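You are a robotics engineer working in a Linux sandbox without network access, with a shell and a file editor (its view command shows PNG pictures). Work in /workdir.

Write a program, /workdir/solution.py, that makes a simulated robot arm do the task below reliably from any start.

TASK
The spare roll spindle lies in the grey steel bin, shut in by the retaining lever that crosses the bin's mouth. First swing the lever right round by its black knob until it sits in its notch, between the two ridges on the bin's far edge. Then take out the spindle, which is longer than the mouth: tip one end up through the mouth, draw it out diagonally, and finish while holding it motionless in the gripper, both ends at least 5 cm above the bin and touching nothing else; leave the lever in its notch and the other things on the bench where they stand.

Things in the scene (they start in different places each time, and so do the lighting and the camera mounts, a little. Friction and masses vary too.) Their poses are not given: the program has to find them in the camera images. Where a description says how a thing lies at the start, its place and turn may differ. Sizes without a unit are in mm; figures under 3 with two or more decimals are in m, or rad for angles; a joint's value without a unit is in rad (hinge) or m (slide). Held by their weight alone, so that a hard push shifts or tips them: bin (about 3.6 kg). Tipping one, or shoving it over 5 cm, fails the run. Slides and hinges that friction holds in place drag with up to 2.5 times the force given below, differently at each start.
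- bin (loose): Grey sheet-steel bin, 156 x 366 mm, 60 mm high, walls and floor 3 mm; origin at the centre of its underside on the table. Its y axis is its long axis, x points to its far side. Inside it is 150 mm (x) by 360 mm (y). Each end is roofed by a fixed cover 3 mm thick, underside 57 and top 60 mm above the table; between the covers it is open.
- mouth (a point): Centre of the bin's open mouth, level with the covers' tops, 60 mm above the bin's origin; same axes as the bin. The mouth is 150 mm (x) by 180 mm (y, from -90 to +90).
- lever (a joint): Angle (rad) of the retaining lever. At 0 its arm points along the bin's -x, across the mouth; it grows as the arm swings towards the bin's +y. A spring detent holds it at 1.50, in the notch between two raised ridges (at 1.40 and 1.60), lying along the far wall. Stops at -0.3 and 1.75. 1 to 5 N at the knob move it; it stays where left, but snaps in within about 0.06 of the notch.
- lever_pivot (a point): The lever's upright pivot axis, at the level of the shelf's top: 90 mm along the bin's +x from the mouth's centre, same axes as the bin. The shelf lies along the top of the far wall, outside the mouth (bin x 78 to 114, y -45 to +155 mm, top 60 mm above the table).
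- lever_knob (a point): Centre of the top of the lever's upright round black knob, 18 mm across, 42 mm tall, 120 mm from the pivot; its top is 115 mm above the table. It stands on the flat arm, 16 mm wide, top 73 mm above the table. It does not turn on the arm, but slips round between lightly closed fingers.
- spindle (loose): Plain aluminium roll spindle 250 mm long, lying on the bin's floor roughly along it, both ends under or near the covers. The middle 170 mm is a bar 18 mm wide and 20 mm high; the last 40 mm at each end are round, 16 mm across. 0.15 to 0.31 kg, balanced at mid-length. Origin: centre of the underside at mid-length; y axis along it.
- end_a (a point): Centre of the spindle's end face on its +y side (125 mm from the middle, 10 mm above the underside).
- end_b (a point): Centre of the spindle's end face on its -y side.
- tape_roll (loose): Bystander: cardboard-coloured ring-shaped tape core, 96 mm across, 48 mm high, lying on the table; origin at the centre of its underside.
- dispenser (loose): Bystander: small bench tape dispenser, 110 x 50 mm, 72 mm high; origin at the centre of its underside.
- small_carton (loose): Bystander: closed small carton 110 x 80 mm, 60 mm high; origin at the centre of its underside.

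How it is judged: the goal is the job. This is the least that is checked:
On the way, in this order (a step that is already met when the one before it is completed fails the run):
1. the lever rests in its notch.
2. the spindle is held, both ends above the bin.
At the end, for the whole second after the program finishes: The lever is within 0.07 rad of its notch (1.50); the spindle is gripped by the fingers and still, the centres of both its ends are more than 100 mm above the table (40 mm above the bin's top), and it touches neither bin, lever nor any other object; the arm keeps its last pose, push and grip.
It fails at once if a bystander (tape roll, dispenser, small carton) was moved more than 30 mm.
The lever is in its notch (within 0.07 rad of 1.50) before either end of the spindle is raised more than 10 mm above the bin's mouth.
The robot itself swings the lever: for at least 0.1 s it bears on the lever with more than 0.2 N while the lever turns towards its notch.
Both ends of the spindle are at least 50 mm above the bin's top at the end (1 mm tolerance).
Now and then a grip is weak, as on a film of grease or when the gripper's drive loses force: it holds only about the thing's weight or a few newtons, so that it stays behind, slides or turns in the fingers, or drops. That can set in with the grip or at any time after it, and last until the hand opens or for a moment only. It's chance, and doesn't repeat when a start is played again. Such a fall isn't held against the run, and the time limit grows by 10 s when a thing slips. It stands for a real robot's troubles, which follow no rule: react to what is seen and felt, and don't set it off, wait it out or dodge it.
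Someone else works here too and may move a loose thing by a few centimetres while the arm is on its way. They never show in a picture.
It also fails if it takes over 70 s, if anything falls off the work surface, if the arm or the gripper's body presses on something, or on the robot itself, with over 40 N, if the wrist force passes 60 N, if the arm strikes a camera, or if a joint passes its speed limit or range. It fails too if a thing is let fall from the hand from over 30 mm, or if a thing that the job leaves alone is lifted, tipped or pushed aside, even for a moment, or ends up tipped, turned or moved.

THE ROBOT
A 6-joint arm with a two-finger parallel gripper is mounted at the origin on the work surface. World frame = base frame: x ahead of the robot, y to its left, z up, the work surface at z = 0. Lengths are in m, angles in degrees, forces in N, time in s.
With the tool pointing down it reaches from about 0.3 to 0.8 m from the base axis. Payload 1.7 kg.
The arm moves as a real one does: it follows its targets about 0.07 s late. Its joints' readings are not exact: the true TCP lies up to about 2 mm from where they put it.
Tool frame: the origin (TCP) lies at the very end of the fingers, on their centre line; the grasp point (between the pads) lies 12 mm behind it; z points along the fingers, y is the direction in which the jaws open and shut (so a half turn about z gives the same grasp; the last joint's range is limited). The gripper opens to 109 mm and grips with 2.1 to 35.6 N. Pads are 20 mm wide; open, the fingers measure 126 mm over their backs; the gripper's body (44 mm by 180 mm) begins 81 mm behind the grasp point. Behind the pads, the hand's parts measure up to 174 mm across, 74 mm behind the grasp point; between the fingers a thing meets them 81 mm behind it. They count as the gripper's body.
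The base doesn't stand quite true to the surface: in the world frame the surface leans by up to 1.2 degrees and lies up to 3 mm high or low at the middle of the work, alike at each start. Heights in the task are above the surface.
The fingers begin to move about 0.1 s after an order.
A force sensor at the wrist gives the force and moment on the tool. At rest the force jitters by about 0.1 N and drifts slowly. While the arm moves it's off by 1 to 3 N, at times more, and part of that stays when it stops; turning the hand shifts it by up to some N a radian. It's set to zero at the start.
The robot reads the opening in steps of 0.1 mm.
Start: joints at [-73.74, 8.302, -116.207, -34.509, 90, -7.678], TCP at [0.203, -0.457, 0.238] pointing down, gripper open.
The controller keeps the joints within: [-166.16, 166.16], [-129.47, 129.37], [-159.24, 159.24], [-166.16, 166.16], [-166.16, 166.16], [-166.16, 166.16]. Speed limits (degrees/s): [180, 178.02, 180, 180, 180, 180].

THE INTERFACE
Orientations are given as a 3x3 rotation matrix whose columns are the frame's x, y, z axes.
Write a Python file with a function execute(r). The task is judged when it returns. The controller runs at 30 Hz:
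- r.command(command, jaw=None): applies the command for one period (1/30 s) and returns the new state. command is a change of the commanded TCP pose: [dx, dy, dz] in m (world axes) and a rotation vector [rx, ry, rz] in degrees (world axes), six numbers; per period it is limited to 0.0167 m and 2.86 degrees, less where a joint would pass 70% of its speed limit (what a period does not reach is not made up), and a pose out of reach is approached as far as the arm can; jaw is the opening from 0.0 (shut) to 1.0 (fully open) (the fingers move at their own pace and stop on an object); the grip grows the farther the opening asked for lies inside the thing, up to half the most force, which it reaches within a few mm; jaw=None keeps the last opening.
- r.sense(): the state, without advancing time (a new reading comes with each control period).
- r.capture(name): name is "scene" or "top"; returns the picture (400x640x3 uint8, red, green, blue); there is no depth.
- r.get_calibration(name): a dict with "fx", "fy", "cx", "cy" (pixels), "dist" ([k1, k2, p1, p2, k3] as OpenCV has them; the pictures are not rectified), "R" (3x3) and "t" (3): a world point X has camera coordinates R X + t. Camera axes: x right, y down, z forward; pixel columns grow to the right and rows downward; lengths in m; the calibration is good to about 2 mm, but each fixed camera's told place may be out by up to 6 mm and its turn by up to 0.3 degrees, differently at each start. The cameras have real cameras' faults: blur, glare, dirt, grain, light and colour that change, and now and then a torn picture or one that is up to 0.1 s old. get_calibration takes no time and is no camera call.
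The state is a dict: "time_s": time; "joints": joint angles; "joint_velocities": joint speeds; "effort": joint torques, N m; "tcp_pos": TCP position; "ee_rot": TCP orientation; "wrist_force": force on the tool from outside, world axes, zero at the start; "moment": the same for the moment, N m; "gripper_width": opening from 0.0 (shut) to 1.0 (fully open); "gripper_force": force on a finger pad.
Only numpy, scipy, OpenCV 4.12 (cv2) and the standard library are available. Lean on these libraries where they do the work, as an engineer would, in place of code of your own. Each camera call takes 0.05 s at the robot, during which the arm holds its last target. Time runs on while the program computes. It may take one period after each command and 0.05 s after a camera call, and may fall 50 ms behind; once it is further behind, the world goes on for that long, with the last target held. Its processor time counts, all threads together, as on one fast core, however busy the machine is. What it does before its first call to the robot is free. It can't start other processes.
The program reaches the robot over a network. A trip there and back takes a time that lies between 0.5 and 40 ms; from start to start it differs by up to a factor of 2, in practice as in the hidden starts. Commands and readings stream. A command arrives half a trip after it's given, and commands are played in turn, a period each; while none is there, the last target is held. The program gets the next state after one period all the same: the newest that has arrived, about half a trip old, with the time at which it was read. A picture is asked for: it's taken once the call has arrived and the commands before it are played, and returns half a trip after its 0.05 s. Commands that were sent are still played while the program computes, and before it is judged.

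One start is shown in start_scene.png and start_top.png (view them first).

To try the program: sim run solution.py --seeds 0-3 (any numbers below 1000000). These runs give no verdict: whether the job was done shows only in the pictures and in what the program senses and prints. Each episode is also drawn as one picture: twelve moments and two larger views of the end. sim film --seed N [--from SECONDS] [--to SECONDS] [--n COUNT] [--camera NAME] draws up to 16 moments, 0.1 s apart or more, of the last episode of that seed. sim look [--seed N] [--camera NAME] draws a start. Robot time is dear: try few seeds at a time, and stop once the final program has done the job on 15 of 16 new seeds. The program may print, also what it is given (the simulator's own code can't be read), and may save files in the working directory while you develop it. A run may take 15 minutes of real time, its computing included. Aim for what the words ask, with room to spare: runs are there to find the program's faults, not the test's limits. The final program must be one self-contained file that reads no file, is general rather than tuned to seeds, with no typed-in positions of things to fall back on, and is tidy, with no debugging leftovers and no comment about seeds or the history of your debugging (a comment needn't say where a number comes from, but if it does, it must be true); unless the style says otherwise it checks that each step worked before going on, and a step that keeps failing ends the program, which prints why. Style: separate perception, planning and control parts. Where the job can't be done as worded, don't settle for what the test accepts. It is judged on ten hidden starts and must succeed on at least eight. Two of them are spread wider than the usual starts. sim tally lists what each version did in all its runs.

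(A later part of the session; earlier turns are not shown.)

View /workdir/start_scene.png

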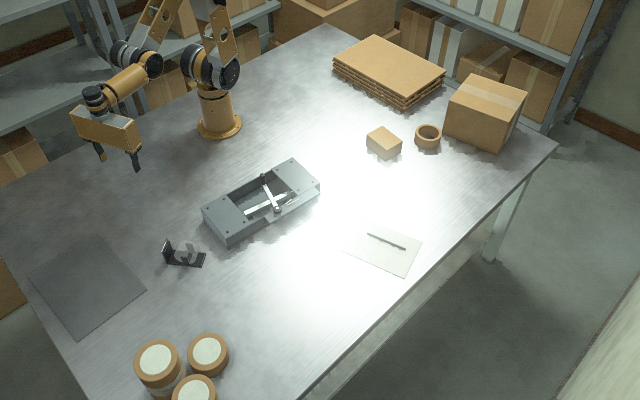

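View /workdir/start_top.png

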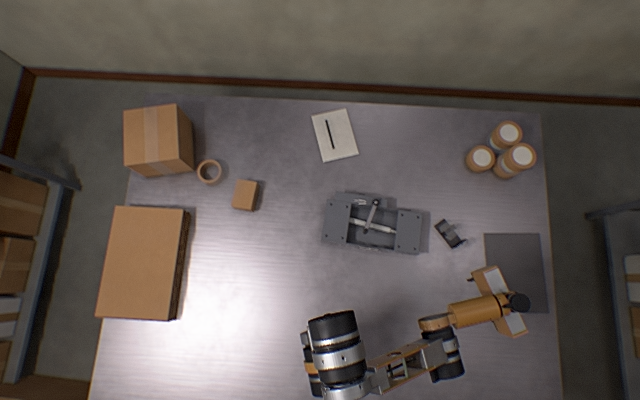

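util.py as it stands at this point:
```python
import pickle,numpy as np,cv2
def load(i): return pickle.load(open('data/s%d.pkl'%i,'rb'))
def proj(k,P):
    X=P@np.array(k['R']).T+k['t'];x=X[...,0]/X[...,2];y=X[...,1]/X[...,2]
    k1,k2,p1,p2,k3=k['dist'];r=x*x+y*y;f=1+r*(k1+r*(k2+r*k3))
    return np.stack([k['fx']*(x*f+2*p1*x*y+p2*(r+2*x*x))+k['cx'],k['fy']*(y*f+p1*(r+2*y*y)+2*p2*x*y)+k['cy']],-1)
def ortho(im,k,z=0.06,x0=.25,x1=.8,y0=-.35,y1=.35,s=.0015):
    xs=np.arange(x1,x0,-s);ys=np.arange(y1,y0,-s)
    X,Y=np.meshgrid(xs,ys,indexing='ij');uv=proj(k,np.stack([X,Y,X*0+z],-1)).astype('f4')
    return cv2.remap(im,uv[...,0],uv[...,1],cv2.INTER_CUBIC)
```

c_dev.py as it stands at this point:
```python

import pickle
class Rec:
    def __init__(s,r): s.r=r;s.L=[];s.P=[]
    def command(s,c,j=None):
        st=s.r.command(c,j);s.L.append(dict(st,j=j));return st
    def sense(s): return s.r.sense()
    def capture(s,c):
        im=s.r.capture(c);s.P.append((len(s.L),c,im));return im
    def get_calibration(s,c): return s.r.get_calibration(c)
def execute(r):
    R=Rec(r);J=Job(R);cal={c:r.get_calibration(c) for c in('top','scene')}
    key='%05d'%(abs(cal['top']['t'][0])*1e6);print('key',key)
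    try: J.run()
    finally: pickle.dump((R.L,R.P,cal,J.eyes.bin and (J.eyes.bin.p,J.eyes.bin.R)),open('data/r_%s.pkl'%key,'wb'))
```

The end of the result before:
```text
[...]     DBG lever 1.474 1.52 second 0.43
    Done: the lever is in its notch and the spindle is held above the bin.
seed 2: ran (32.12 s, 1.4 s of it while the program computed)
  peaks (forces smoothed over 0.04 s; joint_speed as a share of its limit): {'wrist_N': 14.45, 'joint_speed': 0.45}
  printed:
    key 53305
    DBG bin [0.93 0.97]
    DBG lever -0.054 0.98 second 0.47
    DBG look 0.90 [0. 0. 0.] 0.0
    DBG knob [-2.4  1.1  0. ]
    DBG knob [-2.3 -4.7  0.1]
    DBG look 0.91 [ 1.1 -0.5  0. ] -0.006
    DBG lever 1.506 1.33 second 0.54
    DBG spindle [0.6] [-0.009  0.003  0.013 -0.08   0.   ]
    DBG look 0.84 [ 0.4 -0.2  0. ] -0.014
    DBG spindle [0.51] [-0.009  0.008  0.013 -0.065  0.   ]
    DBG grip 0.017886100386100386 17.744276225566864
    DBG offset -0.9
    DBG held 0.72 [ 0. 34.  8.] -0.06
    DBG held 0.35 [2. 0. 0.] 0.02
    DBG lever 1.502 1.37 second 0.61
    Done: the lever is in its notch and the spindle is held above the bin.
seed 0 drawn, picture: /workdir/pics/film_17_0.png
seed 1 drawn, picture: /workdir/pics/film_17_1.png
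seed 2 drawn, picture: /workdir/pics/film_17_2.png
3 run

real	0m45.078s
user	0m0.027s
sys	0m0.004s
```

View /workdir/pics/film_17_1.png

```bash
cd /workdir; python3 -c "import matplotlib" ; cat > show.py <<'E'
from util import *
import sys,itertools
def groups(P): return [(k,[p[2] for p in g]) for k,g in itertools.groupby(P,key=lambda p:p[:2])]
if __name__=='__main__':
  rows=[];plots=[]
  for key in sys.argv[1:]:
    L,P,cal,(bp,bR)=pickle.load(open('data/r_%s.pkl'%key,'rb'))
    for c in cal:
        u,v=proj(cal[c],bp+[0,0,.1]).astype(int)
        G=[g for k,g in groups(P) if k[1]==c][-4:]
        rows.append(np.hstack([cv2.resize(np.median(g,0).astype('u1')[v-42:v+42,u-60:u+60,::-1],None,fx=4,fy=4,interpolation=cv2.INTER_CUBIC) for g in G]))
    im=np.full((520,1900,3),255,'u1');t=np.array([s['time_s'] for s in L]);sx=1880/t[-1]
    def pl(y,y0,k,col): cv2.polylines(im,[np.c_[t*sx,y0-k*np.array(y)].astype('i4')],False,col)
    for x in range(0,int(t[-1]),2): cv2.line(im,(int(x*sx),0),(int(x*sx),520),(225,)*3);cv2.putText(im,str(x),(int(x*sx),515),0,.4,(0,0,0))
    for f in range(-15,16,5): cv2.line(im,(0,170-f*10),(1900,170-f*10),(210,)*3)
    F=np.array([np.cross(s['moment'],s['ee_rot'][:,2])/.175+s['ee_rot'][:,2]*(s['ee_rot'][:,2]@s['wrist_force']) for s in L])@bR
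    for i,col in enumerate([(0,0,255),(0,160,0),(255,0,0)]): pl(F[:,i],170,10,col)
    pl([s['gripper_force'] for s in L],500,6,(0,0,0));pl([s['gripper_width']*109 for s in L],500,2,(255,0,255));pl([s['tcp_pos'][2] for s in L],500,1000,(200,150,0))
    plots.append(im)
  cv2.imwrite('z.png',np.vstack(rows));cv2.imwrite('f.png',np.vstack(plots))
E
python3 show.py 20638 44665 53305
```

View /workdir/z.png

View /workdir/f.png

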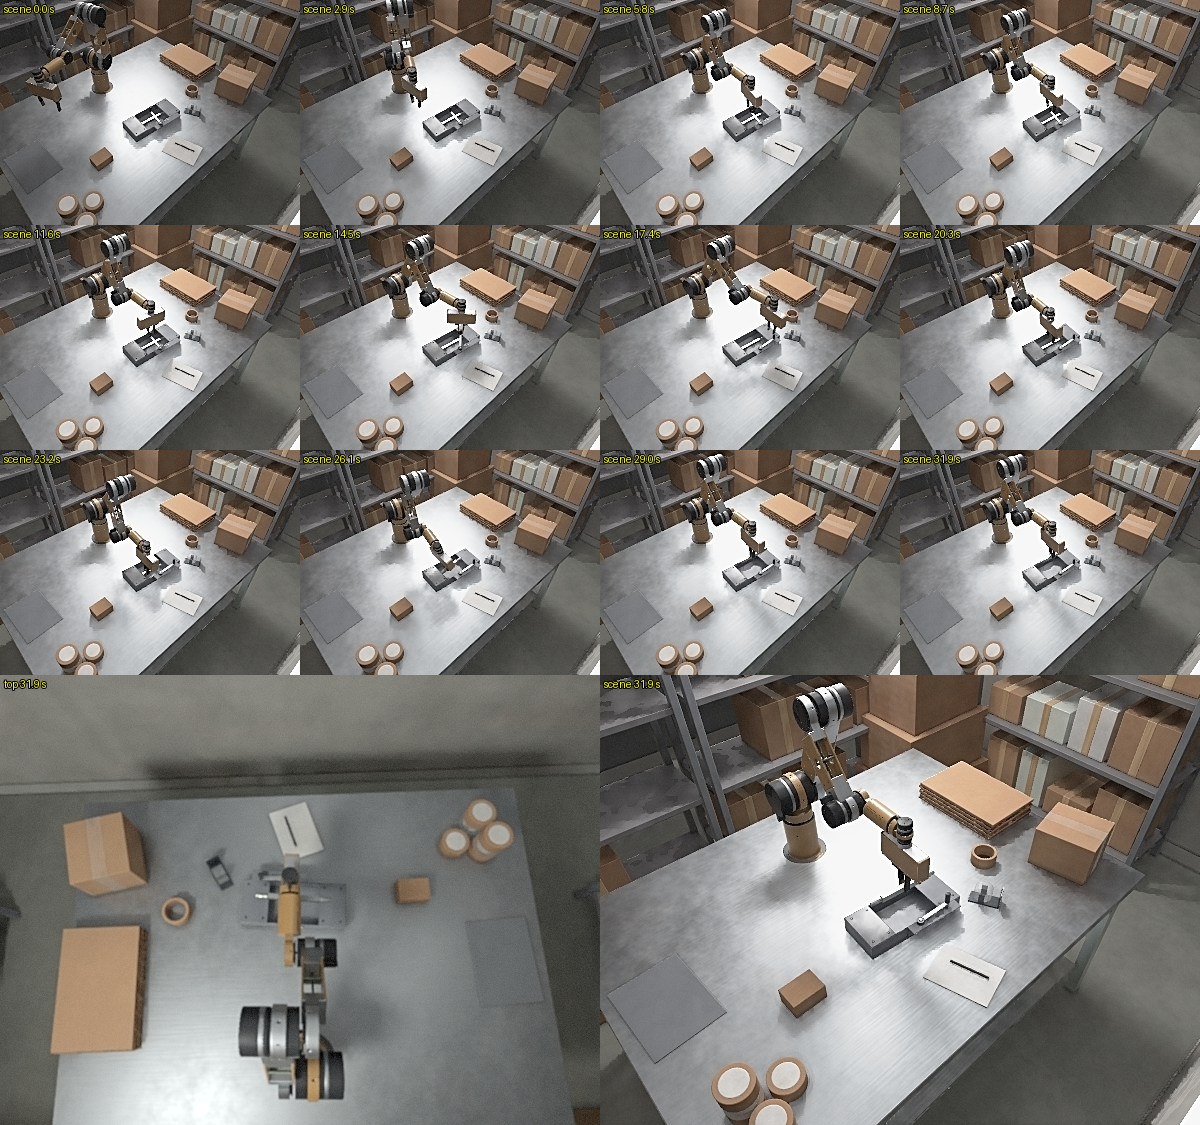

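```text
Traceback (most recent call last):
  File "<string>", line 1, in <module>
    import matplotlib
ModuleNotFoundError: No module named 'matplotlib'
```

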